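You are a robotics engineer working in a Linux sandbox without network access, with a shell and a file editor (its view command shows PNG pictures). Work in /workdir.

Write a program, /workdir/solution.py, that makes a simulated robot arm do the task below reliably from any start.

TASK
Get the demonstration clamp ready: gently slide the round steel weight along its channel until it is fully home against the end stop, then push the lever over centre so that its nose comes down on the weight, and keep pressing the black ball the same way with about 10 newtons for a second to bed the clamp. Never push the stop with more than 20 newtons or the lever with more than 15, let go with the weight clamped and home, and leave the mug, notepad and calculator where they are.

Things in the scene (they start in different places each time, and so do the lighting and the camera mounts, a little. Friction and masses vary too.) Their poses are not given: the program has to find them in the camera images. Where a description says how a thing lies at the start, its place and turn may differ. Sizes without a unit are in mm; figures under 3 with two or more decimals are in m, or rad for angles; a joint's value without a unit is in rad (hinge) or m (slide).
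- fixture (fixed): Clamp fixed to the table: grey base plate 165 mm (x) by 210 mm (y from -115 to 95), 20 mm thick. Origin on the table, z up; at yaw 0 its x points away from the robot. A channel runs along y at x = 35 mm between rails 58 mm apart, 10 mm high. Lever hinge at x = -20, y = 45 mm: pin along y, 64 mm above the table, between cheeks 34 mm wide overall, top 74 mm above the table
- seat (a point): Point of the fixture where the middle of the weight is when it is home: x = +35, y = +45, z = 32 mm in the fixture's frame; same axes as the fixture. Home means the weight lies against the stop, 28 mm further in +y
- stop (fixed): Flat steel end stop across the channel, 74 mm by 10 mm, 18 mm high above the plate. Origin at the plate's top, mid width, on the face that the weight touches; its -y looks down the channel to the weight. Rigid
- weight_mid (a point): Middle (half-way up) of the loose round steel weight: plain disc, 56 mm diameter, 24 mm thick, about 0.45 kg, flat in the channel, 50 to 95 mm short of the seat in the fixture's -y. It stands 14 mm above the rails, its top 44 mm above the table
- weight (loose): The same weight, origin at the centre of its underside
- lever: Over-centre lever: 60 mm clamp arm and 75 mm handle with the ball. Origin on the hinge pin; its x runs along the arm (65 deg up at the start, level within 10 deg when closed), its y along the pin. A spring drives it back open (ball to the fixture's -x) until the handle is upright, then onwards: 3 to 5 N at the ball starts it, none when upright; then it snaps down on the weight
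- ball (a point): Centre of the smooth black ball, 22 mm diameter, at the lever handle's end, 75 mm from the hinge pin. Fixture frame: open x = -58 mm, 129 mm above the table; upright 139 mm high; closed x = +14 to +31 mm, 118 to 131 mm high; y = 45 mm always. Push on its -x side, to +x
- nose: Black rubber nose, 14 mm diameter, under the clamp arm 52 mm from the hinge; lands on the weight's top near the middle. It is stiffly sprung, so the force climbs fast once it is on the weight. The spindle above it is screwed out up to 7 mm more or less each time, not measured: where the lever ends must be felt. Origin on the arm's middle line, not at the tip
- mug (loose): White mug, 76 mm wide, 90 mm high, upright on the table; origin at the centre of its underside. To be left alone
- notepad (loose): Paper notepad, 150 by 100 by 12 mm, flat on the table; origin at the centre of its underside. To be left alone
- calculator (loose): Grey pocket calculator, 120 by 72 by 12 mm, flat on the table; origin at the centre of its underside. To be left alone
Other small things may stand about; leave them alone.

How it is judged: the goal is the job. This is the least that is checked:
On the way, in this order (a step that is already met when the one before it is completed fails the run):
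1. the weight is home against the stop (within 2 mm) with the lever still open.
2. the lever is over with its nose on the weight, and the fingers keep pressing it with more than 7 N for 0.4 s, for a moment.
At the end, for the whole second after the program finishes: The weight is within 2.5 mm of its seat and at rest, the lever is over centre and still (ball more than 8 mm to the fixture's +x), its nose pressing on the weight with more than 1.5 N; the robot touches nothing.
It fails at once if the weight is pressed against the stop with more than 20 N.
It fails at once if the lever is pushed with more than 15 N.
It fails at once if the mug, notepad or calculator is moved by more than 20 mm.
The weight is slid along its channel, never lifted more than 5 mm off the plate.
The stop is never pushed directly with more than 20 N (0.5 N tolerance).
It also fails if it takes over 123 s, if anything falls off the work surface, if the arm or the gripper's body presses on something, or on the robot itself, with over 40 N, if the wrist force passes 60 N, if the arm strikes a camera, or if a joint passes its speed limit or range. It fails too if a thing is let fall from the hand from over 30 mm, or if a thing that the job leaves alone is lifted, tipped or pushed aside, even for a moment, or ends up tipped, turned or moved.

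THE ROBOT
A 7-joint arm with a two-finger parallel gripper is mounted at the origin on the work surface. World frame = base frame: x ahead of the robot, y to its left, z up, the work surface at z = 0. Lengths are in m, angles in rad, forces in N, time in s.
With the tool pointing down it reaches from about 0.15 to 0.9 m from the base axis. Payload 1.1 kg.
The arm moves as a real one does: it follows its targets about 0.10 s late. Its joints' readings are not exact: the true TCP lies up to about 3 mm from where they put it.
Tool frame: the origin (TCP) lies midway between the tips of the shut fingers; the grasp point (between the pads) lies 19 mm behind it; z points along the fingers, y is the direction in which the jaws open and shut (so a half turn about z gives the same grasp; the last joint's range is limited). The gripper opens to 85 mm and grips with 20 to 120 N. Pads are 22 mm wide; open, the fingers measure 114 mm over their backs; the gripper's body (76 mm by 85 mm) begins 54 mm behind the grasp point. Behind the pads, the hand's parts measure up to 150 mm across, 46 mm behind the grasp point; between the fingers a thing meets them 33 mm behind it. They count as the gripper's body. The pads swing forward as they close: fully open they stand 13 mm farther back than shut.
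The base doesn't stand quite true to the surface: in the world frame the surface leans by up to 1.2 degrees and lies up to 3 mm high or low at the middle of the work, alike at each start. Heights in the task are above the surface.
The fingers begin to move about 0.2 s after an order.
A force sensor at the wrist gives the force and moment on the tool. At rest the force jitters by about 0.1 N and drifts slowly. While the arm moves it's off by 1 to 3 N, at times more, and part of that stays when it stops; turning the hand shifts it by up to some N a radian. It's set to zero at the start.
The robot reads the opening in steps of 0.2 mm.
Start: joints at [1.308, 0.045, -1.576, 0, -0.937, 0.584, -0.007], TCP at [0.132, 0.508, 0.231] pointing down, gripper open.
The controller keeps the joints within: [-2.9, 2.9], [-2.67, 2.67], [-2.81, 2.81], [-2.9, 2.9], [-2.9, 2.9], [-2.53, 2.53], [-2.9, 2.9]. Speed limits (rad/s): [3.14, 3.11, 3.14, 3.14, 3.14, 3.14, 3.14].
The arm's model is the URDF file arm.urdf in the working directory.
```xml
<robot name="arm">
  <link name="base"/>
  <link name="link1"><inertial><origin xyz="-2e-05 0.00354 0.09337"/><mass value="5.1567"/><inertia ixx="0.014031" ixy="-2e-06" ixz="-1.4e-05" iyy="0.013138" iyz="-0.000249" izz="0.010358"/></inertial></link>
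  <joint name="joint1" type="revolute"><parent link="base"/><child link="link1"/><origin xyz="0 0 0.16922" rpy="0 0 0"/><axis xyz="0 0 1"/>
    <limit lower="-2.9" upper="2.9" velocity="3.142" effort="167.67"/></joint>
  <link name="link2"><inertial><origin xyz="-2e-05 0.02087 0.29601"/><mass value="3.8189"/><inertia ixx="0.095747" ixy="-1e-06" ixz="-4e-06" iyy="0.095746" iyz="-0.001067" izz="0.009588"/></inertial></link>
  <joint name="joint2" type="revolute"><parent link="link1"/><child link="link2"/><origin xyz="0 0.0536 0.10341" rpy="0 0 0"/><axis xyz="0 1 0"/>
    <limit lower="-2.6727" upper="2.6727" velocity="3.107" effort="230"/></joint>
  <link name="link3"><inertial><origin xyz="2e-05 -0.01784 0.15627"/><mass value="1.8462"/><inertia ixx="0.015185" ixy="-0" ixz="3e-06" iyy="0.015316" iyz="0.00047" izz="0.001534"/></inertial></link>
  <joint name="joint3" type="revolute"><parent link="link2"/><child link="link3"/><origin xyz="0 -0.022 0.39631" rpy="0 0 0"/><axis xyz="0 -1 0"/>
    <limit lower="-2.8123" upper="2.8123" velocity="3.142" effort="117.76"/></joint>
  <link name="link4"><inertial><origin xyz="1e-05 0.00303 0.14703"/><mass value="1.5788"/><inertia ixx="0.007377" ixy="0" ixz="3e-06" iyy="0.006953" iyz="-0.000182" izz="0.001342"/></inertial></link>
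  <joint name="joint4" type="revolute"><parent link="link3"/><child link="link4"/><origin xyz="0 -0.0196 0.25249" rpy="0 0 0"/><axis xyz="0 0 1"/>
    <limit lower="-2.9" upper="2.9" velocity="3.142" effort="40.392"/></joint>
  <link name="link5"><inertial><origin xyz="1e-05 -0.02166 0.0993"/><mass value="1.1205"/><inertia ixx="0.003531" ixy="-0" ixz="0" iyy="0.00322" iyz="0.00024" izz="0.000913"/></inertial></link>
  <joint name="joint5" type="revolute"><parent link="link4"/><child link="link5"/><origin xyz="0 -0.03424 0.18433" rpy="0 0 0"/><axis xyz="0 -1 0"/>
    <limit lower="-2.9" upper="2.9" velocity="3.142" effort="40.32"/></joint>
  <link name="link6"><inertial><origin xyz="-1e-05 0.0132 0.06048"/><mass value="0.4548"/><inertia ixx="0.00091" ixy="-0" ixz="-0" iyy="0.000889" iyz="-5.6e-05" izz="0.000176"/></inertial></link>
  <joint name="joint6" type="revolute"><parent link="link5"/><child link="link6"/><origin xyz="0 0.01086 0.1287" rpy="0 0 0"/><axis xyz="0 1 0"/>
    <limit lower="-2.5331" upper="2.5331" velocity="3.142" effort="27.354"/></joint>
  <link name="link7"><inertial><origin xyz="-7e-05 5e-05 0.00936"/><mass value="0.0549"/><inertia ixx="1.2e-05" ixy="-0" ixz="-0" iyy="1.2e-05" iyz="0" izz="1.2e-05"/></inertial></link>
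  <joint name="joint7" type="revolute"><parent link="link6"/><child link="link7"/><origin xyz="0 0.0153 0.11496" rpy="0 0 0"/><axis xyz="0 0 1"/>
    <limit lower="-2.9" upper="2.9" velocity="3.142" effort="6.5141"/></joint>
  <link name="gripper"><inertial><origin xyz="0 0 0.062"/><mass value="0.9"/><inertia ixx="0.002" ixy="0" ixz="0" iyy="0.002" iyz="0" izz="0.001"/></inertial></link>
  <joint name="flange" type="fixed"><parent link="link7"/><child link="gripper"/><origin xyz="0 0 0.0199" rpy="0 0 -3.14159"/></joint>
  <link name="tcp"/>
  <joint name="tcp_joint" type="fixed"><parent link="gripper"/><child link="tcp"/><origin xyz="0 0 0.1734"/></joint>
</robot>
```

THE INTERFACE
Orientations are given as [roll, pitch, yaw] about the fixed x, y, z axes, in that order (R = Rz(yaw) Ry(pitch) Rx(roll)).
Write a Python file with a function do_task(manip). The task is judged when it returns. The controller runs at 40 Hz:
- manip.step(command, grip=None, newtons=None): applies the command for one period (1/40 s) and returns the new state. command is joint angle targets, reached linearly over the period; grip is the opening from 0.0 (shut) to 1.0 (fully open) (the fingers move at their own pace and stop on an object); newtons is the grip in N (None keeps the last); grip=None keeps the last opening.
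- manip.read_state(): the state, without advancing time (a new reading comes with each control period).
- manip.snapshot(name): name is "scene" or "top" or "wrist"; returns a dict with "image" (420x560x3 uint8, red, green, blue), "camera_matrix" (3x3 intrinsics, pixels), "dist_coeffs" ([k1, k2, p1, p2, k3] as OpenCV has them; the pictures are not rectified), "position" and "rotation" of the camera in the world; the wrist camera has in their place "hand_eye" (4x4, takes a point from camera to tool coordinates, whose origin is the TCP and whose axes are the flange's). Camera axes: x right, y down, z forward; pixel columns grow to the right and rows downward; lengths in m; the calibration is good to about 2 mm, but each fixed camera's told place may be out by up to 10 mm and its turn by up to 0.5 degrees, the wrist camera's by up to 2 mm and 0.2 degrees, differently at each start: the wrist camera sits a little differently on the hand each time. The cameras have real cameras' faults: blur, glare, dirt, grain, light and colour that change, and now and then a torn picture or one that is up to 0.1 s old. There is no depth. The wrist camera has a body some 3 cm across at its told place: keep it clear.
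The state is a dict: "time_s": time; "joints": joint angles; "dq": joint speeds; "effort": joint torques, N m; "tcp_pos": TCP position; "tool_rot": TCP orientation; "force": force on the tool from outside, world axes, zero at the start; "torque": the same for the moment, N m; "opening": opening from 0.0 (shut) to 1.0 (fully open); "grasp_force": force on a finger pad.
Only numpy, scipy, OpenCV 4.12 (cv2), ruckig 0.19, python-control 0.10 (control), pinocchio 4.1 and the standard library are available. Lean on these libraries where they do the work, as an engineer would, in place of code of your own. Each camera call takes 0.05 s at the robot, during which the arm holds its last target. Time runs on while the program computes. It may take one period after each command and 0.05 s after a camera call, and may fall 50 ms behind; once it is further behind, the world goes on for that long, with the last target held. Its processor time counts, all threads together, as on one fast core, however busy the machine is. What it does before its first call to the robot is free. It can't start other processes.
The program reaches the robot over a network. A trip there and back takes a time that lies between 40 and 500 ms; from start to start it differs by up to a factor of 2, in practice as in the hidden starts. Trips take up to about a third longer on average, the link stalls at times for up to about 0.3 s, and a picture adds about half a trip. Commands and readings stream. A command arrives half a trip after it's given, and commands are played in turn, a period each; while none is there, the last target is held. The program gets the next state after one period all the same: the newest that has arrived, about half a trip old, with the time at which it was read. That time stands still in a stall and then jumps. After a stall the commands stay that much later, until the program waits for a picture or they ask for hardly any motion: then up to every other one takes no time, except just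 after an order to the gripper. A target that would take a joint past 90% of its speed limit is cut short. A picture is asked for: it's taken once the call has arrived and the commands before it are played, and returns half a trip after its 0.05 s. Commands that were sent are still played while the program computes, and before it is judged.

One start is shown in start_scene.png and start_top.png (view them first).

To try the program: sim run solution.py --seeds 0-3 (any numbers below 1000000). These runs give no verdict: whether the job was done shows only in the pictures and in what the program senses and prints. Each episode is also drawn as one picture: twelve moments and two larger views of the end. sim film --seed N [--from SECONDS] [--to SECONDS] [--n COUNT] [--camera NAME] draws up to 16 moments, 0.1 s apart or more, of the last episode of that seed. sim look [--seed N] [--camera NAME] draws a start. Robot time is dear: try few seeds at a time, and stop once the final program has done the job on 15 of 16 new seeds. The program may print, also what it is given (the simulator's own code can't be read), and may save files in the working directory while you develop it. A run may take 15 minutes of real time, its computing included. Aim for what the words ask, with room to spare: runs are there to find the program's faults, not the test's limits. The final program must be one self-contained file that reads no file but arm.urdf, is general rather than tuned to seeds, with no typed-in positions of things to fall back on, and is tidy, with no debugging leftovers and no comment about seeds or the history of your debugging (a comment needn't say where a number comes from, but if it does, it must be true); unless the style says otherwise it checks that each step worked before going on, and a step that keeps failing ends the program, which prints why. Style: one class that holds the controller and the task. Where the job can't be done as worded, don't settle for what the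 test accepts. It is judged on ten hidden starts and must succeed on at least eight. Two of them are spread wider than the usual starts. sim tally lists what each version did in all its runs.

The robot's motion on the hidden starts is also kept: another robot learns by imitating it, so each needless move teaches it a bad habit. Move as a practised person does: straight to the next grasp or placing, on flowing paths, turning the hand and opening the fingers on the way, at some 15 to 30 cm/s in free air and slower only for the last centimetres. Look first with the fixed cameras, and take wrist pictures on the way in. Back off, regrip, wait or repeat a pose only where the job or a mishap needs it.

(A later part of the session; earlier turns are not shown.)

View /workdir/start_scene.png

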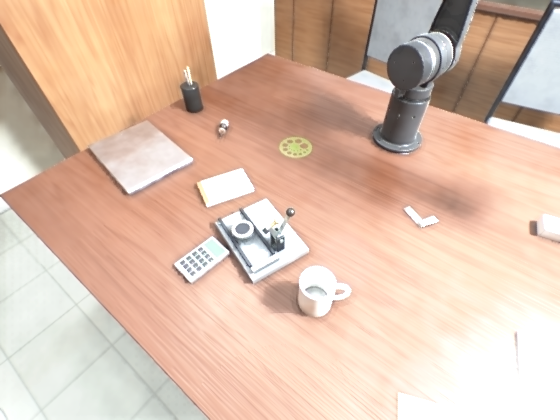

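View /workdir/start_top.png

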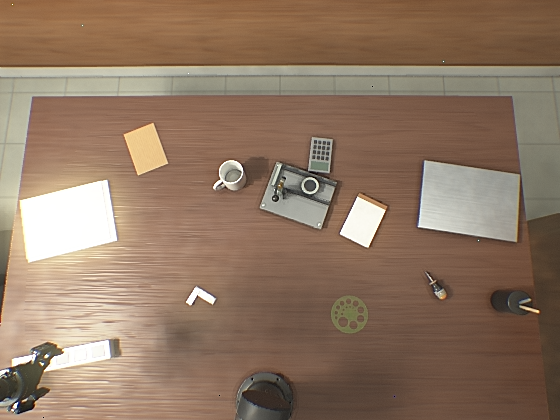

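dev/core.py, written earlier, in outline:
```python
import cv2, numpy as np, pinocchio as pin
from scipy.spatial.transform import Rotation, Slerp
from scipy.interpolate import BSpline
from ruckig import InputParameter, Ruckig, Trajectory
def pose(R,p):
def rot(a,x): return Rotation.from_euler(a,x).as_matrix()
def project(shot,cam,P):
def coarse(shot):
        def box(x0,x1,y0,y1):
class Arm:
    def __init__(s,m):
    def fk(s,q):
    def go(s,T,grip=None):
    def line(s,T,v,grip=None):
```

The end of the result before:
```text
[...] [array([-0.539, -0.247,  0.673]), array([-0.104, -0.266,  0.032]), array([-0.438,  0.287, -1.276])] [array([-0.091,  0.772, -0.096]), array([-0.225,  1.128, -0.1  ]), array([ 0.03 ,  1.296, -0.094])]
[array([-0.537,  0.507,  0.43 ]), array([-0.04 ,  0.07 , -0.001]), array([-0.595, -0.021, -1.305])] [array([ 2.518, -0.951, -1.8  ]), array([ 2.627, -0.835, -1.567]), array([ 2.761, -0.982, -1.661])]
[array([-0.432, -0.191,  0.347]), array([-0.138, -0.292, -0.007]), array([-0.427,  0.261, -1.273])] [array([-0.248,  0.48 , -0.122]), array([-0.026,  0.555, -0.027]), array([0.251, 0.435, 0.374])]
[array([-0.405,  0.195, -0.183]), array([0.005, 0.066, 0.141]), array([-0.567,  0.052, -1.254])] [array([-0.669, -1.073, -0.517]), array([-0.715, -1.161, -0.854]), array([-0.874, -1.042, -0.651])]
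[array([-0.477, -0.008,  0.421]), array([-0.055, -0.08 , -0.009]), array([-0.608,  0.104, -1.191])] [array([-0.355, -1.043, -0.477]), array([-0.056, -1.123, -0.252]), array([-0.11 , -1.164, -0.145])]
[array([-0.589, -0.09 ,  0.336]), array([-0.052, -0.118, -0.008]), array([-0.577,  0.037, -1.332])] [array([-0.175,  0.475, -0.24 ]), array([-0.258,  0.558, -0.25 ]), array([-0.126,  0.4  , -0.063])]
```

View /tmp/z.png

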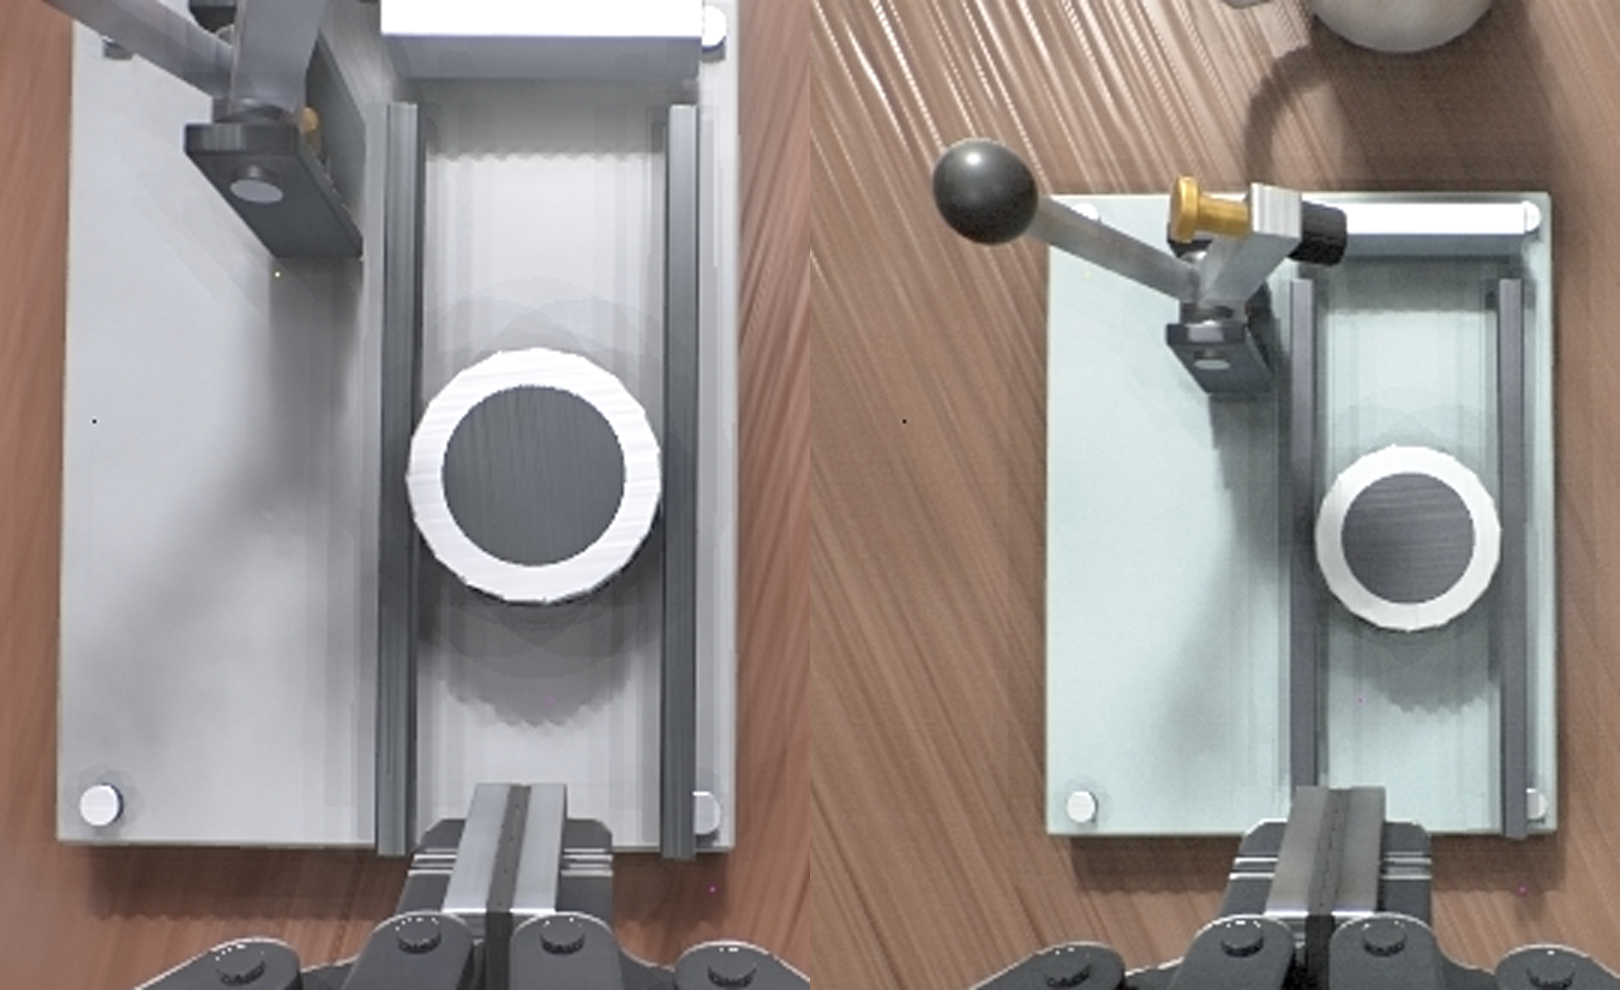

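```bash
cd /workdir; cat > dev/t3.py <<'E'
import pickle,glob
from core import *
from scipy.optimize import least_squares
from scipy.ndimage import map_coordinates
np.set_printoptions(precision=2,suppress=True,linewidth=200)
D=[pickle.load(open(f,'rb')) for f in sorted(glob.glob('data/p1*'))]
# profiles in the rectified picture, to read off dimensions
out=[]
for d,k in ((D[1],1),(D[3],1),(D[1],2)):
    w,s,T=d['w'][k];cam=pose(rot('xyz',s['tool_rot']),s['tcp_pos'])@w['hand_eye']
    cam=np.linalg.inv(d['F'])@cam
    X,Y=np.meshgrid(np.arange(-.11,.11,.0004),np.arange(.13,-.14,-.0004))
    uv=project(w,cam,np.stack([X,Y,X*0+.02],-1)).astype('f4')
    im=cv2.remap(w['image'],uv,None,cv2.INTER_CUBIC);out.append(im)
    row=im[480:510,:,2].mean(0);g=np.gradient(row);pk=[i for i in range(1,len(g)-1) if abs(g[i])>2.5 and abs(g[i])>=abs(g[i-1]) and abs(g[i])>abs(g[i+1])]
    print(cam[:3,3]*1e3,[(round(X[0,i]*1e3,1).item(),round(g[i])) for i in pk])
    row=im[:,90:110,2].mean(1);g=np.gradient(row);pk=[i for i in range(1,len(g)-1) if abs(g[i])>5 and abs(g[i])>=abs(g[i-1]) and abs(g[i])>abs(g[i+1])]
    print([(round(Y[i,0]*1e3,1).item(),round(g[i])) for i in pk])
cv2.imwrite('/tmp/z.png',cv2.hconcat(out)[...,::-1])
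E
python dev/t3.py
```

```text
[ 47.9  -58.1  350.46] [(-87.6, 22), (-22.4, -4), (-14.8, -3), (-12.8, -10), (-8.8, -15), (-7.6, 5), (-3.2, 3), (-1.2, -9), (0.4, 9), (4.8, 6), (6.8, 3), (45.2, -3), (52.4, 4), (54.8, 4), (56.0, -10), (57.2, 3), (58.4, 3), (59.6, -23), (60.8, 10), (68.4, 19), (69.6, -3), (72.4, 11), (76.4, -7), (78.0, -25), (82.0, 3)]
[(100.0, 41), (98.4, -12), (88.8, -9), (86.0, -9), (73.2, 11), (72.0, 10), (-112.0, -32), (-131.6, 6)]
[ 47.87 -58.11 350.61] [(-86.0, -4), (-77.2, -3), (-74.4, -4), (-72.8, 36), (-6.8, -3), (-4.0, 3), (0.8, -4), (2.8, -14), (6.8, -30), (8.0, 11), (13.6, -8), (15.6, 9), (19.2, 12), (26.8, -3), (59.6, -3), (61.6, 3), (70.4, -6), (72.0, 3), (74.0, -21), (75.2, 18), (80.8, -3), (82.8, 12), (85.2, 10), (87.6, 4), (91.6, -39), (94.4, 8), (105.2, 4)]
[(96.8, 37), (94.4, -11), (93.2, -10), (92.4, -10), (78.0, 16), (-113.2, -24)]
[ 47.7  -68.2  269.16] [(-87.6, 23), (-26.4, -3), (-21.6, -4), (-14.8, -5), (-13.2, -7), (-8.8, -22), (-8.0, 10), (-6.8, -5), (-5.6, 3), (-3.6, 3), (-1.6, -15), (-0.4, 3), (0.8, 14), (4.4, 5), (6.4, 4), (8.8, -4), (47.6, -3), (51.2, 6), (52.4, 5), (55.6, -3), (60.0, -24), (61.2, 16), (67.6, -13), (68.4, 47), (69.6, -6), (72.8, 8), (74.4, 7), (78.0, -25), (81.6, 4), (90.4, 3)]
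[(99.2, 63), (84.0, 14), (-111.2, -25), (-112.4, -26), (-129.2, 6)]
```

```bash
cd /workdir; cat > solution.py <<'E'
"""Slide the weight home, push the clamp lever over centre and bed it with 10 N.

The fixed cameras find the fixture roughly, one wrist picture on the way in
finds it and the weight exactly, and the shut fingers do both pushes. Each push
ends by feel. Lengths are in m, forces in N; "local" is the fixture's frame.
"""
import cv2
import numpy as np
import pinocchio as pin
from scipy.interpolate import BSpline
from scipy.ndimage import map_coordinates, uniform_filter1d
from scipy.optimize import least_squares
from scipy.spatial.transform import Rotation


class ClampTask:
    DT = 1 / 40

    # The fixture, in its own frame.
    PLATE = (-0.0825, 0.0825, -0.115, 0.095)
    PLATE_TOP = 0.020
    RAILS = ((-0.002, 0.006, -0.115, 0.060), (0.064, 0.072, -0.115, 0.060))
    RAIL_TOP = 0.030
    STOP = (-0.002, 0.072, 0.073, 0.083)
    CHANNEL_X = 0.035
    SEAT_Y = 0.045
    WEIGHT_RADIUS = 0.028
    WEIGHT_SPOT_RADIUS = 0.020          # the dark middle of its top
    WEIGHT_TOP = 0.044
    HINGE = np.array([-0.020, 0.045, 0.064])
    HANDLE = 0.075
    BALL_RADIUS = 0.011
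    OPEN_ANGLE = np.radians(120)        # handle angles, from +x
    CLOSED_ANGLES = np.radians([63, 47])

    # The shut hand. Upright, its jaws lie along local x and its camera is to +y.
    UPRIGHT = np.array([[0.0, 1.0, 0.0], [1.0, 0.0, 0.0], [0.0, 0.0, -1.0]])
    PAD_HALF_WIDTH = 0.011
    FINGER_THICKNESS = 0.0145
    SLIDE_TILT = np.radians(20)         # keeps the hand's body clear of the lever
    SLIDE_HEIGHT = 0.031
    BALL_ON_FINGER = 0.010              # how far behind the tip the ball is met
    LOOK_FROM = np.array([0.035, -0.085, 0.180])

    JOINT_RANGE = np.array([2.9, 2.67, 2.81, 2.9, 2.9, 2.53, 2.9]) - 0.03
    ACCELERATION = 0.6
    FREE_SPEED = 0.28
    PUSH_SPEED = 0.06

    HOME_FORCE = 4.0
    BED_FORCE = 10.0
    BED_TIME = 1.2
    TRIES = 3

    def __init__(self, manip):
        cv2.setNumThreads(1)
        self.manip = manip
        self.model = pin.buildModelFromUrdf("arm.urdf")
        self.data = self.model.createData()
        self.tcp = self.model.getFrameId("tcp")
        self.state = manip.read_state()
        self.q = np.array(self.state["joints"], float)
        self.target = self.forward(self.q)
        self.fixture = np.eye(4)
        self.weight_y = None

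    # ------------------------------------------------------------------ task

    def run(self):
        try:
            self.find_fixture()
            self.travel([self.slide_pose(self.LOOK_FROM)], [self.FREE_SPEED], grip=0.0)
            self.measure_fixture()
            self.slide_weight_home()
            self.close_lever()
        except RuntimeError as why:
            print(f"Stopped: {why}")
        else:
            print("The weight is home and the clamp is closed and bedded.")

    def slide_weight_home(self):
        lead = self.WEIGHT_RADIUS + self.PAD_HALF_WIDTH * np.cos(self.SLIDE_TILT)
        behind, home = self.weight_y - lead, self.SEAT_Y - lead

        def at(y, rise=0.0):
            return self.slide_pose([self.CHANNEL_X, y, self.SLIDE_HEIGHT + rise])

        start = home - 0.006
        self.travel([at(behind - 0.022, 0.040), at(behind - 0.018), at(behind - 0.004), at(start)],
                    [self.FREE_SPEED, 0.12, self.PUSH_SPEED, self.PUSH_SPEED])
        self.mark('creep')
        self.hold(0.8)
        zero = self.state["force"].copy()
        y = start
        while y < home + 0.006 and (zero - self.state["force"]) @ self.fixture[:3, 1] < self.HOME_FORCE:
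            y += 0.0015 * self.DT
            self.command(at(y))
        print('home err', (y - home) * 1e3)
        self.mark('home')
        self.hold(0.8)

    def close_lever(self):
        here = self.local(self.target)[:3, 3]
        before = self.ball_pose(self.OPEN_ANGLE, gap=0.022)
        x, _, z = before[:3, 3]
        start = self.CLOSED_ANGLES[0] + np.radians(3)
        arc = np.linspace(self.OPEN_ANGLE, start, 10)
        poses = [self.slide_pose(here + [0, -0.015, 0.004]),
                 self.slide_pose(here + [0, -0.020, 0.060]),
                 self.pose(before[:3, :3], [x, 0.0, z]),
                 before, self.ball_pose(self.OPEN_ANGLE, gap=0.008)]
        speeds = [0.1, 0.2, 0.2, 0.15, self.PUSH_SPEED]
        self.travel(poses + [self.ball_pose(a) for a in arc], speeds + [self.PUSH_SPEED] * len(arc))
        self.mark('creep2')
        self.hold(0.8)
        zero = self.state["force"].copy()
        a = start
        while a > np.radians(40) and np.linalg.norm(zero - self.state["force"]) < 8:
            a -= (0.003 if np.linalg.norm(zero - self.state["force"]) < 2 else 0.001) * self.DT / self.HANDLE
            self.command(self.ball_pose(a))
        print('angle', np.degrees(a))
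        self.mark('bed')
        self.hold(1.5)
        away = self.ball_pose(a, gap=0.015)
        up = away.copy()
        up[2, 3] += 0.06
        self.travel([away, up], [0.1, 0.2])

    def mark(self, name):
        pass

    def slide_pose(self, point):
        return self.pose(Rotation.from_euler("x", self.SLIDE_TILT).as_matrix() @ self.UPRIGHT, point)

    def ball_centre(self, angle):
        return self.HINGE + self.HANDLE * np.array([np.cos(angle), 0.0, np.sin(angle)])

    def ball_pose(self, angle, gap=0.0):
        """The local pose that has a finger's back `gap` behind the ball.

        The hand leans with the handle, so that the finger pushes nearly along
        the ball's path and keeps its tip off the handle.
        """
        lean = 0.7 * (np.pi / 2 - max(angle, self.CLOSED_ANGLES[0]))
        turn = Rotation.from_euler("y", lean).as_matrix() @ self.UPRIGHT
        ball_in_tool = [0.0, self.FINGER_THICKNESS + self.BALL_RADIUS + gap, -self.BALL_ON_FINGER]
        return self.pose(turn, self.ball_centre(angle) - turn @ ball_in_tool)

    # ---------------------------------------------------------------- vision

    def find_fixture(self):
        """Set the rough fixture pose from the two fixed cameras."""
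        for _ in range(self.TRIES):
            views = []
            for name in ("top", "scene"):
                shot = self.manip.snapshot(name)
                turn = Rotation.from_euler("xyz", shot["rotation"]).as_matrix()
                views.append((shot, self.pose(turn, shot["position"])))
            found, score = self.match_plate(views, (0.2, 0.95), (-0.55, 0.55),
                                            np.radians(np.arange(-72, 73, 4)), slack=0.012)
            print('coarse', score)
            if score > 0.05:
                self.fixture = found
                return
        raise RuntimeError("the fixed cameras don't show the fixture")

    def measure_fixture(self):
        """Set the exact fixture pose and the weight's place from a wrist picture."""
        self.hold(0.2)
        for _ in range(self.TRIES):
            shot = self.manip.snapshot("wrist")
            self.state = self.manip.read_state()
            camera = self.forward(np.asarray(self.state["joints"])) @ shot["hand_eye"]
            fixture, weight_y, support = self.fit_picture(shot, camera)
            print('fit', support, weight_y, fixture[:3, 3], np.degrees(Rotation.from_matrix(fixture[:3, :3]).as_euler('xyz')))
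            if support > 0.6:
                self.fixture, self.weight_y = fixture, weight_y
                return
        raise RuntimeError("the wrist pictures don't fit the fixture with its weight and open lever")

    def match_plate(self, views, x_range, y_range, yaws, slack=0.0):
        """Find a grey plate with two dark rails on the brown table.

        Each view is redrawn as seen from above and correlated with the plate at
        every yaw. The views may disagree about its place by `slack` each.
        Returns the best pose and its score.
        """
        cell = 0.004
        x, y = np.meshgrid(np.arange(*x_range, cell), np.arange(*y_range, cell))
        ground = np.stack([x, y, np.full_like(x, (self.PLATE_TOP + self.RAIL_TOP) / 2)], -1)
        maps = []
        for shot, camera in views:
            pixels = self.project(shot, camera, ground).astype(np.float32)
            plan = cv2.remap(cv2.GaussianBlur(shot["image"], (0, 0), 0.8), pixels, None,
                             cv2.INTER_LINEAR, borderMode=cv2.BORDER_REPLICATE).astype(np.float32)
            warmth = (plan[..., 0] - plan[..., 2]) / (plan[..., 0] + plan[..., 2] + 20)
            light = np.log(plan.mean(2) + 20)
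            maps.append((warmth, light - cv2.GaussianBlur(light, (0, 0), 3)))

        u, v = np.meshgrid(*[np.arange(-38, 39) * cell] * 2)
        spread = np.ones((2 * round(slack / cell) + 1,) * 2, np.uint8)
        best = (-1.0, None)
        for yaw in yaws:
            lx, ly = u * np.cos(yaw) + v * np.sin(yaw), v * np.cos(yaw) - u * np.sin(yaw)

            def box(limits, grow=0.0):
                x0, x1, y0, y1 = limits
                inside = np.minimum(np.minimum(lx - x0, x1 - lx), np.minimum(ly - y0, y1 - ly))
                return np.clip((inside + grow) / cell + 0.5, 0, 1).astype(np.float32)

            plate = box(self.PLATE)
            rim = box(self.PLATE, 0.018) - plate
            outline = rim / rim.sum() - plate / plate.sum()
            bars = box(self.STOP) - box(self.RAILS[0]) - box(self.RAILS[1])
            bars = (bars - cv2.GaussianBlur(bars, (0, 0), 3)) * plate
            bars -= plate * bars.sum() / plate.sum()
            bars /= np.abs(bars).sum()
            score = 0.0
            for warmth, detail in maps:
                both = (np.maximum(cv2.filter2D(warmth, -1, outline), 0)
                        * np.maximum(cv2.filter2D(detail, -1, bars), 0))
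                score = score + cv2.dilate(np.sqrt(both), spread) / len(maps)
            _, top, _, (i, j) = cv2.minMaxLoc(cv2.blur(score, spread.shape))
            if top > best[0]:
                best = (top, self.pose(Rotation.from_euler("z", yaw).as_matrix(), [x[j, i], y[j, i], 0.0]))
        return best[1], best[0]

    def fit_picture(self, shot, camera):
        """Fit the fixture's edges to a wrist picture.

        Returns its pose, the weight's local y and the share of the edge points
        that agree with the picture, for the part that agrees least.
        """
        x, y = self.fixture[:2, 3]
        yaw = np.arctan2(self.fixture[1, 0], self.fixture[0, 0])
        rough, _ = self.match_plate([(shot, camera)], (x - 0.2, x + 0.2), (y - 0.2, y + 0.2),
                                    yaw + np.radians(np.arange(-8, 9, 2)))
        image = np.log(cv2.GaussianBlur(shot["image"].astype(np.float32), (0, 0), 0.8) + 20)

        def sample(pixels, channel):
            channel = np.broadcast_to(channel, pixels.shape[:-1])
            return map_coordinates(image, [pixels[..., 1], pixels[..., 0], channel], order=1, mode="nearest")

        def placed(p):
            return rough @ self.pose(Rotation.from_rotvec(p[3:6]).as_matrix(), p[:3])

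        def pixels_of(p, points):
            return self.project(shot, np.linalg.inv(placed(p)) @ camera, points)

        # The weight is where a light ring best surrounds a dark middle.
        ring = self.circle(24)
        places = np.array([[self.CHANNEL_X + dx, wy, self.WEIGHT_TOP]
                           for dx in np.arange(-0.004, 0.005, 0.002)
                           for wy in np.arange(-0.085, self.SEAT_Y + 0.005, 0.001)])
        outer, inner = (sample(pixels_of(np.zeros(6), places[:, None] + radius * ring), 1)
                        for radius in self.WEIGHT_SPOT_RADIUS + np.array([0.003, -0.003]))
        weight_y = places[np.argmax((outer - inner).mean(1)), 1]

        points, to_light, channel, part = self.edge_model((np.linalg.inv(rough) @ camera)[:3, 3])
        on_weight = (part == "weight")[:, None]

        def edge_pixels(p, step=0.0):
            return pixels_of(p, points + step * to_light + on_weight * [p[6], p[7], 0.0])

        # Parameters: the fixture's shift and turn, then the weight's x and y on it.
        p = np.r_[np.zeros(7), weight_y]
        prior = np.array([np.inf, np.inf, 0.005, 0.015, 0.015, np.inf, 0.001, np.inf])
        for reach in (9, 5, 2.5):
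            base = edge_pixels(p)
            normal = edge_pixels(p, 0.001) - base
            normal /= np.linalg.norm(normal, axis=1, keepdims=True)
            offsets = np.arange(-reach, reach + 0.1, 0.25)
            line = base[:, None] + offsets[:, None] * normal[:, None]
            rise = (sample(line + normal[:, None], channel[:, None])
                    - sample(line - normal[:, None], channel[:, None]))
            edge = base + offsets[rise.argmax(1), None] * normal
            seen = rise.max(1) > 0.04

            def misfit(p):
                return ((edge_pixels(p) - edge) * normal).sum(1)

            p = least_squares(lambda p: np.r_[misfit(p)[seen], p / prior], p, loss="soft_l1",
                              f_scale=0.5, x_scale=0.001, max_nfev=12).x
        agrees = seen & (np.abs(misfit(p)) < 1.5)
        self.dbg = (edge_pixels(p), agrees, part, misfit(p))
        return placed(p), p[7], min(agrees[part == name].mean() for name in set(part))

    def edge_model(self, eye):
        """Local points on the edges seen from `eye`, with the weight at y = 0.

        Each has the direction to its lighter side, the colour channel that
        shows it best and the name of its part.
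        """
        red, green, blue = range(3)
        edges = []

        def line(a, b, to_light, channel, part):
            count = int(np.linalg.norm(np.subtract(a, b)) / 0.004)
            edges.extend((point, to_light, channel, part) for point in np.linspace(a, b, count))

        x0, x1, y0, y1 = self.PLATE
        z = self.PLATE_TOP
        line([x0, y0 + 0.005, z], [x0, 0.060, z], [1, 0, 0], blue, "sides")
        line([x1, y0 + 0.020, z], [x1, 0.070, z], [-1, 0, 0], blue, "sides")
        line([x0 + 0.005, y0, z], [-0.008, y0, z], [0, 1, 0], blue, "near end")
        line([0.030, y1, z], [x1 - 0.003, y1, z], [0, -1, 0], blue, "far end")
        line([-0.060, y1, z], [-0.045, y1, z], [0, -1, 0], blue, "far end")
        for x, side in ((self.RAILS[0][0], -1), (self.RAILS[1][1], 1)):
            line([x, -0.095, self.RAIL_TOP], [x, 0.015, self.RAIL_TOP], [side, 0, 0], green, "rails")

        for out in self.circle(40):
            point = [self.CHANNEL_X, 0.0, self.WEIGHT_TOP] + self.WEIGHT_SPOT_RADIUS * out
            edges.append((point, out, green, "weight"))

        ball = self.ball_centre(self.OPEN_ANGLE)
        facing = Rotation.align_vectors([eye - ball], [[0, 0, 1]])[0]
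        for out in facing.apply(self.circle(30)):
            edges.append((ball + self.BALL_RADIUS * out, out, red, "ball"))
        return [np.array(column) for column in zip(*edges)]

    @staticmethod
    def circle(count):
        angle = np.linspace(0, 2 * np.pi, count, endpoint=False)
        return np.stack([np.cos(angle), np.sin(angle), np.zeros(count)], -1)

    @staticmethod
    def project(shot, camera, points):
        """Pixels of points given in the frame that the camera's pose is in."""
        seen = (points - camera[:3, 3]) @ camera[:3, :3]
        pixels, _ = cv2.projectPoints(seen.reshape(-1, 3), np.zeros(3), np.zeros(3),
                                      np.asarray(shot["camera_matrix"], float),
                                      np.asarray(shot["dist_coeffs"], float))
        return pixels.reshape(*points.shape[:-1], 2)

    # ---------------------------------------------------------------- motion

    def travel(self, poses, speeds, grip=None):
        """Follow one smooth curve, shaped by local `poses`, and stop on the last.

        `speeds` holds the speed limit near each pose.
        """
        poses = np.array([self.local(self.target)] + list(poses))
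        first = Rotation.from_matrix(poses[0, :3, :3])
        turns = (Rotation.from_matrix(poses[:, :3, :3]) * first.inv()).as_rotvec()
        control = np.c_[poses[:, :3, 3], turns, [speeds[0], *speeds]]
        degree = min(3, len(poses) - 1)
        knots = np.r_[[0] * degree, np.linspace(0, 1, len(poses) - degree + 1), [1] * degree]
        curve = BSpline(knots, control, degree)(np.linspace(0, 1, 600))

        chords = np.diff(curve[:, :3], axis=0)
        length = np.linalg.norm(chords, axis=1) + 1e-9
        bend = np.linalg.norm(np.diff(chords / length[:, None], axis=0), axis=1) / length[1:]
        speed = np.r_[0, np.minimum(curve[1:-1, 6], np.sqrt(self.ACCELERATION / (bend + 1e-9))), 0]
        gain = 2 * self.ACCELERATION * np.r_[0, np.cumsum(length)]
        speed = np.sqrt(np.maximum(0, np.minimum(
            np.minimum.accumulate(speed ** 2 - gain) + gain,
            np.minimum.accumulate((speed ** 2 + gain)[::-1])[::-1] - gain)))
        clock = np.r_[0, np.cumsum(2 * length / (speed[1:] + speed[:-1]))]

        blend = 7                       # periods over which the acceleration builds up
        times = np.arange(-(blend // 2), clock[-1] / self.DT + blend // 2 + 1) * self.DT
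        samples = np.stack([np.interp(times, clock, column) for column in curve[:, :6].T], 1)
        for row in uniform_filter1d(samples, blend, axis=0, mode="nearest"):
            self.command(self.pose((Rotation.from_rotvec(row[3:]) * first).as_matrix(), row[:3]), grip)
            grip = None

    def hold(self, seconds):
        for _ in range(round(seconds / self.DT)):
            self.state = self.manip.step(self.q)

    def command(self, local_pose, grip=None):
        """Send the joint targets for a local TCP pose, for one period."""
        target = self.fixture @ local_pose
        q = self.q
        for _ in range(8):
            now = self.forward(q)
            error = np.r_[target[:3, 3] - now[:3, 3], pin.log3(target[:3, :3] @ now[:3, :3].T)]
            if np.linalg.norm(error) < 1e-6:
                break
            jacobian = pin.computeFrameJacobian(self.model, self.data, q, self.tcp, pin.LOCAL_WORLD_ALIGNED)
            room = np.clip((self.JOINT_RANGE - np.abs(q)) / 0.4, 0.01, 1.0)
            weighted = jacobian * room
            q = q + weighted.T @ np.linalg.solve(weighted @ jacobian.T + 1e-6 * np.eye(6), error)
            q = np.clip(q, -self.JOINT_RANGE, self.JOINT_RANGE)
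        if np.linalg.norm(error) > 1e-3 or np.abs(q - self.q).max() > 2.5 * self.DT:
            raise RuntimeError("the path leaves the arm's reach")
        self.q, self.target = q, target
        self.state = self.manip.step(q, grip)

    def forward(self, q):
        pin.framesForwardKinematics(self.model, self.data, q)
        return self.data.oMf[self.tcp].homogeneous.copy()

    def local(self, world_pose):
        return np.linalg.inv(self.fixture) @ world_pose

    @staticmethod
    def pose(turn, point):
        matrix = np.eye(4)
        matrix[:3, :3], matrix[:3, 3] = turn, point
        return matrix


def do_task(manip):
    ClampTask(manip).run()
E
cat > dev/t4.py <<'E'
import pickle,glob,sys,time
sys.path.insert(0,'.')
from solution import *
np.set_printoptions(precision=2,suppress=True,linewidth=200)
class M:
    def __init__(s,d): s.d=d
    def read_state(s): return {'joints':np.zeros(7)}
    def snapshot(s,n): return s.d[n]
D=[pickle.load(open(f,'rb')) for f in sorted(glob.glob('data/p1*'))]
ims=[]
for d in D:
    c=ClampTask(M(d));t=time.process_time();c.find_fixture();print(time.process_time()-t,c.fixture[:3,3]*1e3)
    for k,(w,s,T) in enumerate(d['w']):
        t=time.process_time()
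        F,wy,sup=c.fit_picture(w,c.forward(s['joints'])@w['hand_eye'])
        px,ag,part,mf=c.dbg
        print('  ',F[:3,3]*1e3,np.degrees(Rotation.from_matrix(F[:3,:3]).as_euler('xyz')),round(wy*1e3,1),round(time.process_time()-t,2),{str(n):(round(float(ag[part==n].mean()),2),round(float(np.median(mf[part==n])),1)) for n in sorted(set(part))})
        if k==0:
            im=cv2.resize(w['image'][20:300,70:350],None,fx=2,fy=2)
            for p,a in zip(px,ag): cv2.circle(im,tuple(((p-[70,20])*2+.5).round().astype(int)),1,(0,255,0) if a else (255,0,0),-1)
            ims.append(im)
cv2.imwrite('/tmp/z.png',cv2.vconcat([cv2.hconcat(ims[i:i+3]) for i in (0,3)])[...,::-1])
E
OMP_NUM_THREADS=1 python dev/t4.py
```

View /tmp/z.png

```text
coarse 0.16473382711410522
0.526073498 [624.  50.   0.]
   [621.76  46.53   2.35] [ 0.79 -0.61 14.91] -30.5 0.09 {'ball': (0.97, 0.7), 'far end': (1.0, 0.3), 'near end': (1.0, 0.1), 'rails': (0.52, -0.5), 'sides': (1.0, 0.0), 'weight': (1.0, 0.2)}
   [621.43  46.48   1.9 ] [ 0.81 -0.52 14.93] -30.5 0.08 {'ball': (1.0, 0.7), 'far end': (1.0, 0.3), 'near end': (1.0, 0.1), 'rails': (0.59, -0.2), 'sides': (1.0, 0.0), 'weight': (1.0, 0.2)}
   [621.48  45.9    1.91] [ 1.04 -0.07 14.97] -30.3 0.08 {'ball': (0.0, 2.1), 'far end': (0.87, -0.3), 'near end': (1.0, -0.3), 'rails': (0.78, -0.2), 'sides': (1.0, 0.1), 'weight': (1.0, 0.0)}
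coarse 0.19243206083774567
0.47843304200000003 [552. 122.   0.]
   [543.66 125.91   2.99] [ 0.75 -0.21 15.52] -28.8 0.07 {'ball': (0.93, 1.0), 'far end': (0.93, 0.0), 'near end': (1.0, 0.0), 'rails': (1.0, 0.0), 'sides': (1.0, -0.0), 'weight': (1.0, 0.2)}
   [543.5  125.46   2.22] [ 0.62 -0.2  15.49] -28.9 0.08 {'ball': (1.0, 0.9), 'far end': (0.93, 0.0), 'near end': (1.0, 0.3), 'rails': (1.0, 0.0), 'sides': (1.0, 0.0), 'weight': (1.0, 0.2)}
   [543.55 125.56   2.29] [ 0.78  0.31 15.46] -28.4 0.07 {'ball': (0.0, 0.1), 'far end': (0.0, 2.5), 'near end': (1.0, -0.0), 'rails': (1.0, -0.0), 'sides': (1.0, 0.0), 'weight': (1.0, 0.0)}
coarse 0.13841360807418823
0.4278139040000002 [ 644. -110.    0.]
   [ 638.99 -111.23   -1.83] [ -1.97   2.47 -16.71] -10.4 0.07 {'ball': (0.23, -0.8), 'far end': (1.0, 0.2), 'near end': (0.82, 0.4), 'rails': (0.13, -1.8), 'sides': (0.86, -0.4), 'weight': (1.0, 0.0)}
   [ 637.71 -112.08   -2.21] [  0.47   0.47 -17.28] -7.2 0.08 {'ball': (0.83, 0.9), 'far end': (1.0, 0.0), 'near end': (0.88, -0.1), 'rails': (0.37, -2.4), 'sides': (1.0, -0.1), 'weight': (1.0, 0.2)}
   [ 638.3  -111.98   -1.49] [ -0.21   0.15 -17.14] -8.2 0.09 {'ball': (0.13, 0.5), 'far end': (0.93, -0.6), 'near end': (1.0, -0.1), 'rails': (0.46, -1.5), 'sides': (0.99, -0.3), 'weight': (1.0, 0.1)}
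coarse 0.12767793238162994
0.4699070930000002 [624.  74.   0.]
   [628.85  78.23  -0.06] [  0.4    0.56 -23.53] -22.5 0.08 {'ball': (0.93, 0.9), 'far end': (1.0, 0.1), 'near end': (0.88, 0.1), 'rails': (0.7, 0.1), 'sides': (1.0, 0.1), 'weight': (1.0, 0.3)}
   [628.93  77.97  -0.43] [  0.25   0.34 -23.6 ] -22.4 0.08 {'ball': (0.97, 0.8), 'far end': (1.0, -0.1), 'near end': (0.88, 0.0), 'rails': (0.8, -0.3), 'sides': (1.0, -0.0), 'weight': (1.0, 0.3)}
   [628.86  78.5   -0.64] [  0.35   0.89 -23.64] -22.3 0.09 {'ball': (0.2, -0.3), 'far end': (0.87, 0.0), 'near end': (1.0, 0.1), 'rails': (0.83, -0.2), 'sides': (1.0, -0.2), 'weight': (1.0, 0.1)}
coarse 0.14233364164829254
0.5002194069999999 [544.  86.   0.]
   [542.64  81.34   3.13] [  0.49   0.08 -11.62] -5.8 0.09 {'ball': (0.97, 1.0), 'far end': (1.0, 0.0), 'near end': (1.0, 0.0), 'rails': (1.0, -0.0), 'sides': (1.0, -0.0), 'weight': (1.0, 0.2)}
   [542.2   81.41   2.79] [  0.52   0.18 -11.67] -5.8 0.09 {'ball': (1.0, 1.0), 'far end': (1.0, 0.0), 'near end': (1.0, 0.0), 'rails': (1.0, -0.2), 'sides': (1.0, -0.0), 'weight': (1.0, 0.2)}
   [542.73  81.73   2.41] [  0.63   0.72 -11.68] -5.9 0.09 {'ball': (0.17, 0.4), 'far end': (0.87, 0.0), 'near end': (1.0, 0.2), 'rails': (1.0, -0.4), 'sides': (1.0, -0.1), 'weight': (1.0, -0.1)}
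coarse 0.14611782133579254
0.4689770520000005 [640. 130.   0.]
   [634.31 128.69   3.44] [  0.4    0.19 -15.87] -11.5 0.08 {'ball': (0.87, 1.1), 'far end': (1.0, 0.2), 'near end': (1.0, 0.1), 'rails': (0.8, 0.1), 'sides': (1.0, 0.0), 'weight': (1.0, 0.2)}
   [634.03 128.21   2.9 ] [  0.22   0.06 -16.01] -11.3 0.08 {'ball': (0.87, 1.1), 'far end': (1.0, 0.1), 'near end': (1.0, 0.2), 'rails': (0.7, 0.0), 'sides': (1.0, 0.3), 'weight': (1.0, 0.3)}
   [634.53 128.47   3.4 ] [  0.49   0.22 -15.98] -11.2 0.09 {'ball': (0.03, 0.5), 'far end': (0.93, -0.3), 'near end': (1.0, -0.0), 'rails': (0.74, -0.2), 'sides': (0.96, 0.0), 'weight': (1.0, 0.2)}
```

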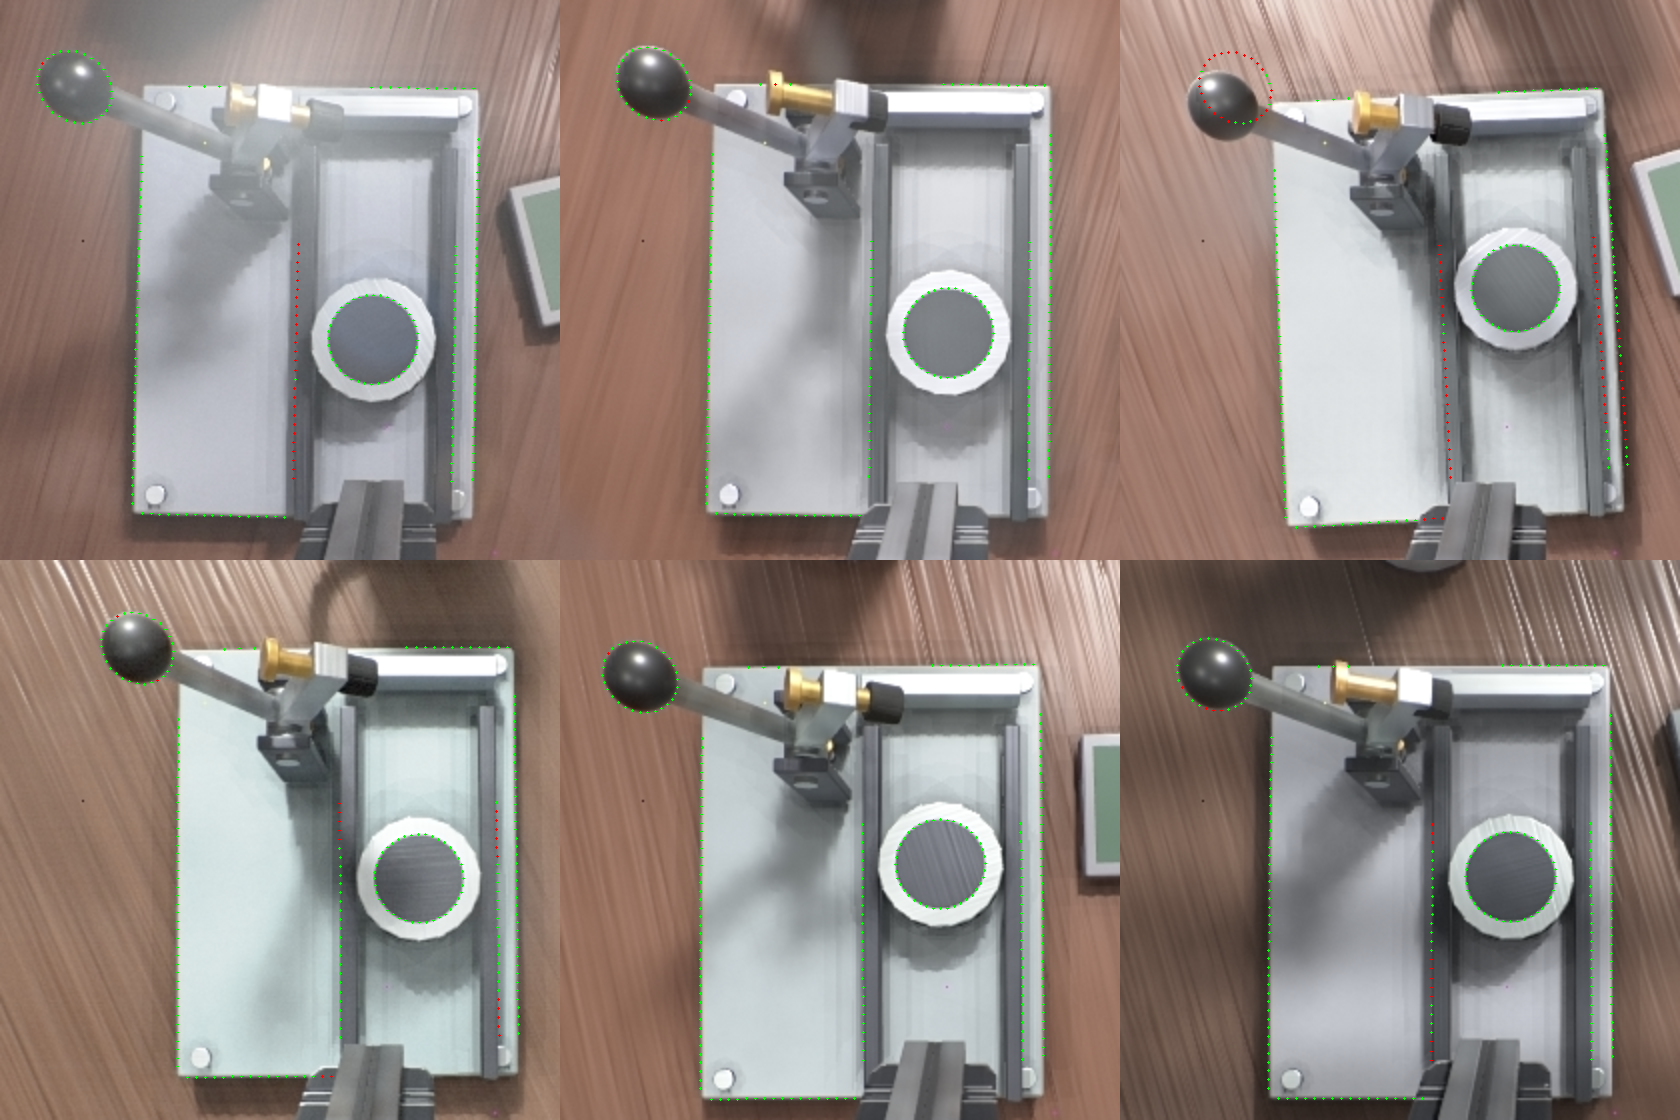

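```bash
cd /workdir; python - <<'E'
s=open('solution.py').read()
s=s.replace('''        for x, side in ((self.RAILS[0][0], -1), (self.RAILS[1][1], 1)):
            line([x, -0.095, self.RAIL_TOP], [x, 0.015, self.RAIL_TOP], [side, 0, 0], green, "rails")
''','')
s=s.replace('image = np.log(cv2.GaussianBlur(shot["image"].astype(np.float32), (0, 0), 0.8) + 20)','image = cv2.GaussianBlur(shot["image"].astype(np.float32), (0, 0), 0.8)')
s=s.replace('rise.max(1) > 0.04','rise.max(1) > 5').replace('for reach in (9, 5, 2.5)','for reach in (10, 7, 4, 2.5)')
s=s.replace('[-0.008, y0, z]','[-0.012, y0, z]')
open('solution.py','w').write(s)
E
OMP_NUM_THREADS=1 python dev/t4.py
```

```text
coarse 0.16473382711410522
0.480263394 [624.  50.   0.]
   [621.58  46.95   1.54] [ 0.84 -0.56 15.06] -30.9 0.09 {'ball': (1.0, 0.6), 'far end': (1.0, 0.0), 'near end': (1.0, -0.0), 'sides': (1.0, 0.0), 'weight': (1.0, -0.0)}
   [621.33  46.8    1.24] [ 0.86 -0.52 15.  ] -30.9 0.09 {'ball': (1.0, 0.5), 'far end': (1.0, -0.0), 'near end': (1.0, -0.0), 'sides': (1.0, -0.0), 'weight': (1.0, 0.0)}
   [621.26  46.41   0.84] [ 1.24  0.76 15.05] -30.5 0.09 {'ball': (0.1, 2.2), 'far end': (0.87, 0.3), 'near end': (1.0, 0.0), 'sides': (1.0, -0.0), 'weight': (1.0, -0.3)}
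coarse 0.19243206083774567
0.470047683 [552. 122.   0.]
   [543.45 125.95   2.19] [ 0.46 -0.43 15.68] -29.1 0.08 {'ball': (1.0, 0.6), 'far end': (0.93, 0.1), 'near end': (1.0, -0.0), 'sides': (1.0, -0.0), 'weight': (1.0, -0.0)}
   [543.36 125.69   1.53] [ 0.56 -0.45 15.5 ] -29.1 0.08 {'ball': (1.0, 0.7), 'far end': (0.93, 0.0), 'near end': (1.0, 0.2), 'sides': (1.0, 0.0), 'weight': (1.0, 0.0)}
   [543.32 125.96   2.  ] [ 0.57  0.02 15.64] -29.1 0.08 {'ball': (0.0, -0.1), 'far end': (0.0, 1.8), 'near end': (1.0, 0.0), 'sides': (1.0, -0.0), 'weight': (1.0, -0.2)}
coarse 0.13841360807418823
0.41703826099999985 [ 644. -110.    0.]
   [ 638.16 -111.72   -3.31] [  0.5    0.3  -17.36] -7.4 0.08 {'ball': (1.0, 0.5), 'far end': (1.0, -0.0), 'near end': (0.88, 0.1), 'sides': (1.0, -0.0), 'weight': (1.0, -0.0)}
   [ 637.47 -111.55   -3.67] [  0.44   0.28 -17.34] -7.5 0.08 {'ball': (1.0, 0.5), 'far end': (1.0, -0.0), 'near end': (0.94, 0.0), 'sides': (1.0, 0.0), 'weight': (1.0, -0.0)}
   [ 637.81 -111.86   -2.81] [  0.64   0.12 -17.44] -7.0 0.08 {'ball': (0.07, 0.4), 'far end': (0.93, -0.3), 'near end': (1.0, -0.1), 'sides': (1.0, 0.0), 'weight': (1.0, -0.1)}
coarse 0.12767793238162994
0.4462687159999996 [624.  74.   0.]
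   [628.45  77.73  -1.59] [ -0.29   0.02 -23.76] -22.1 0.08 {'ball': (1.0, 0.5), 'far end': (0.27, -2.4), 'near end': (0.94, -0.1), 'sides': (1.0, 0.0), 'weight': (1.0, -0.0)}
   [628.59  77.66  -1.67] [ -0.24   0.   -23.78] -22.2 0.08 {'ball': (1.0, 0.5), 'far end': (0.33, -2.1), 'near end': (0.94, -0.1), 'sides': (1.0, 0.0), 'weight': (1.0, -0.0)}
   [629.07  79.08  -1.38] [  0.38   1.47 -23.59] -22.6 0.09 {'ball': (0.3, -0.2), 'far end': (0.87, 0.4), 'near end': (1.0, 0.3), 'sides': (1.0, -0.1), 'weight': (1.0, -0.3)}
coarse 0.14233364164829254
0.44160983 [544.  86.   0.]
   [542.58  81.85   2.15] [  0.53  -0.04 -11.64] -6.1 0.09 {'ball': (1.0, 0.5), 'far end': (1.0, -0.0), 'near end': (1.0, -0.2), 'sides': (1.0, 0.0), 'weight': (1.0, -0.0)}
   [542.16  81.61   1.88] [  0.38  -0.09 -11.6 ] -6.2 0.09 {'ball': (1.0, 0.5), 'far end': (1.0, 0.2), 'near end': (1.0, 0.3), 'sides': (1.0, 0.0), 'weight': (1.0, 0.0)}
   [542.73  82.02   1.72] [  0.68   1.32 -11.53] -6.0 0.09 {'ball': (0.13, 0.8), 'far end': (1.0, 0.3), 'near end': (1.0, 0.3), 'sides': (1.0, -0.0), 'weight': (1.0, -0.3)}
coarse 0.14611782133579254
0.4716524040000003 [640. 130.   0.]
   [634.37 129.     2.73] [  0.4    0.13 -15.89] -11.7 0.08 {'ball': (1.0, 0.8), 'far end': (1.0, -0.0), 'near end': (1.0, -0.3), 'sides': (1.0, 0.0), 'weight': (1.0, 0.0)}
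   [634.17 128.56   2.  ] [  0.2    0.14 -15.72] -11.8 0.08 {'ball': (0.9, 0.8), 'far end': (1.0, -0.2), 'near end': (1.0, 0.0), 'sides': (1.0, 0.0), 'weight': (1.0, -0.0)}
   [634.55 129.     2.38] [  0.53   0.93 -15.83] -11.4 0.09 {'ball': (0.1, 0.3), 'far end': (0.93, 0.2), 'near end': (1.0, 0.0), 'sides': (0.99, -0.1), 'weight': (1.0, -0.2)}
```

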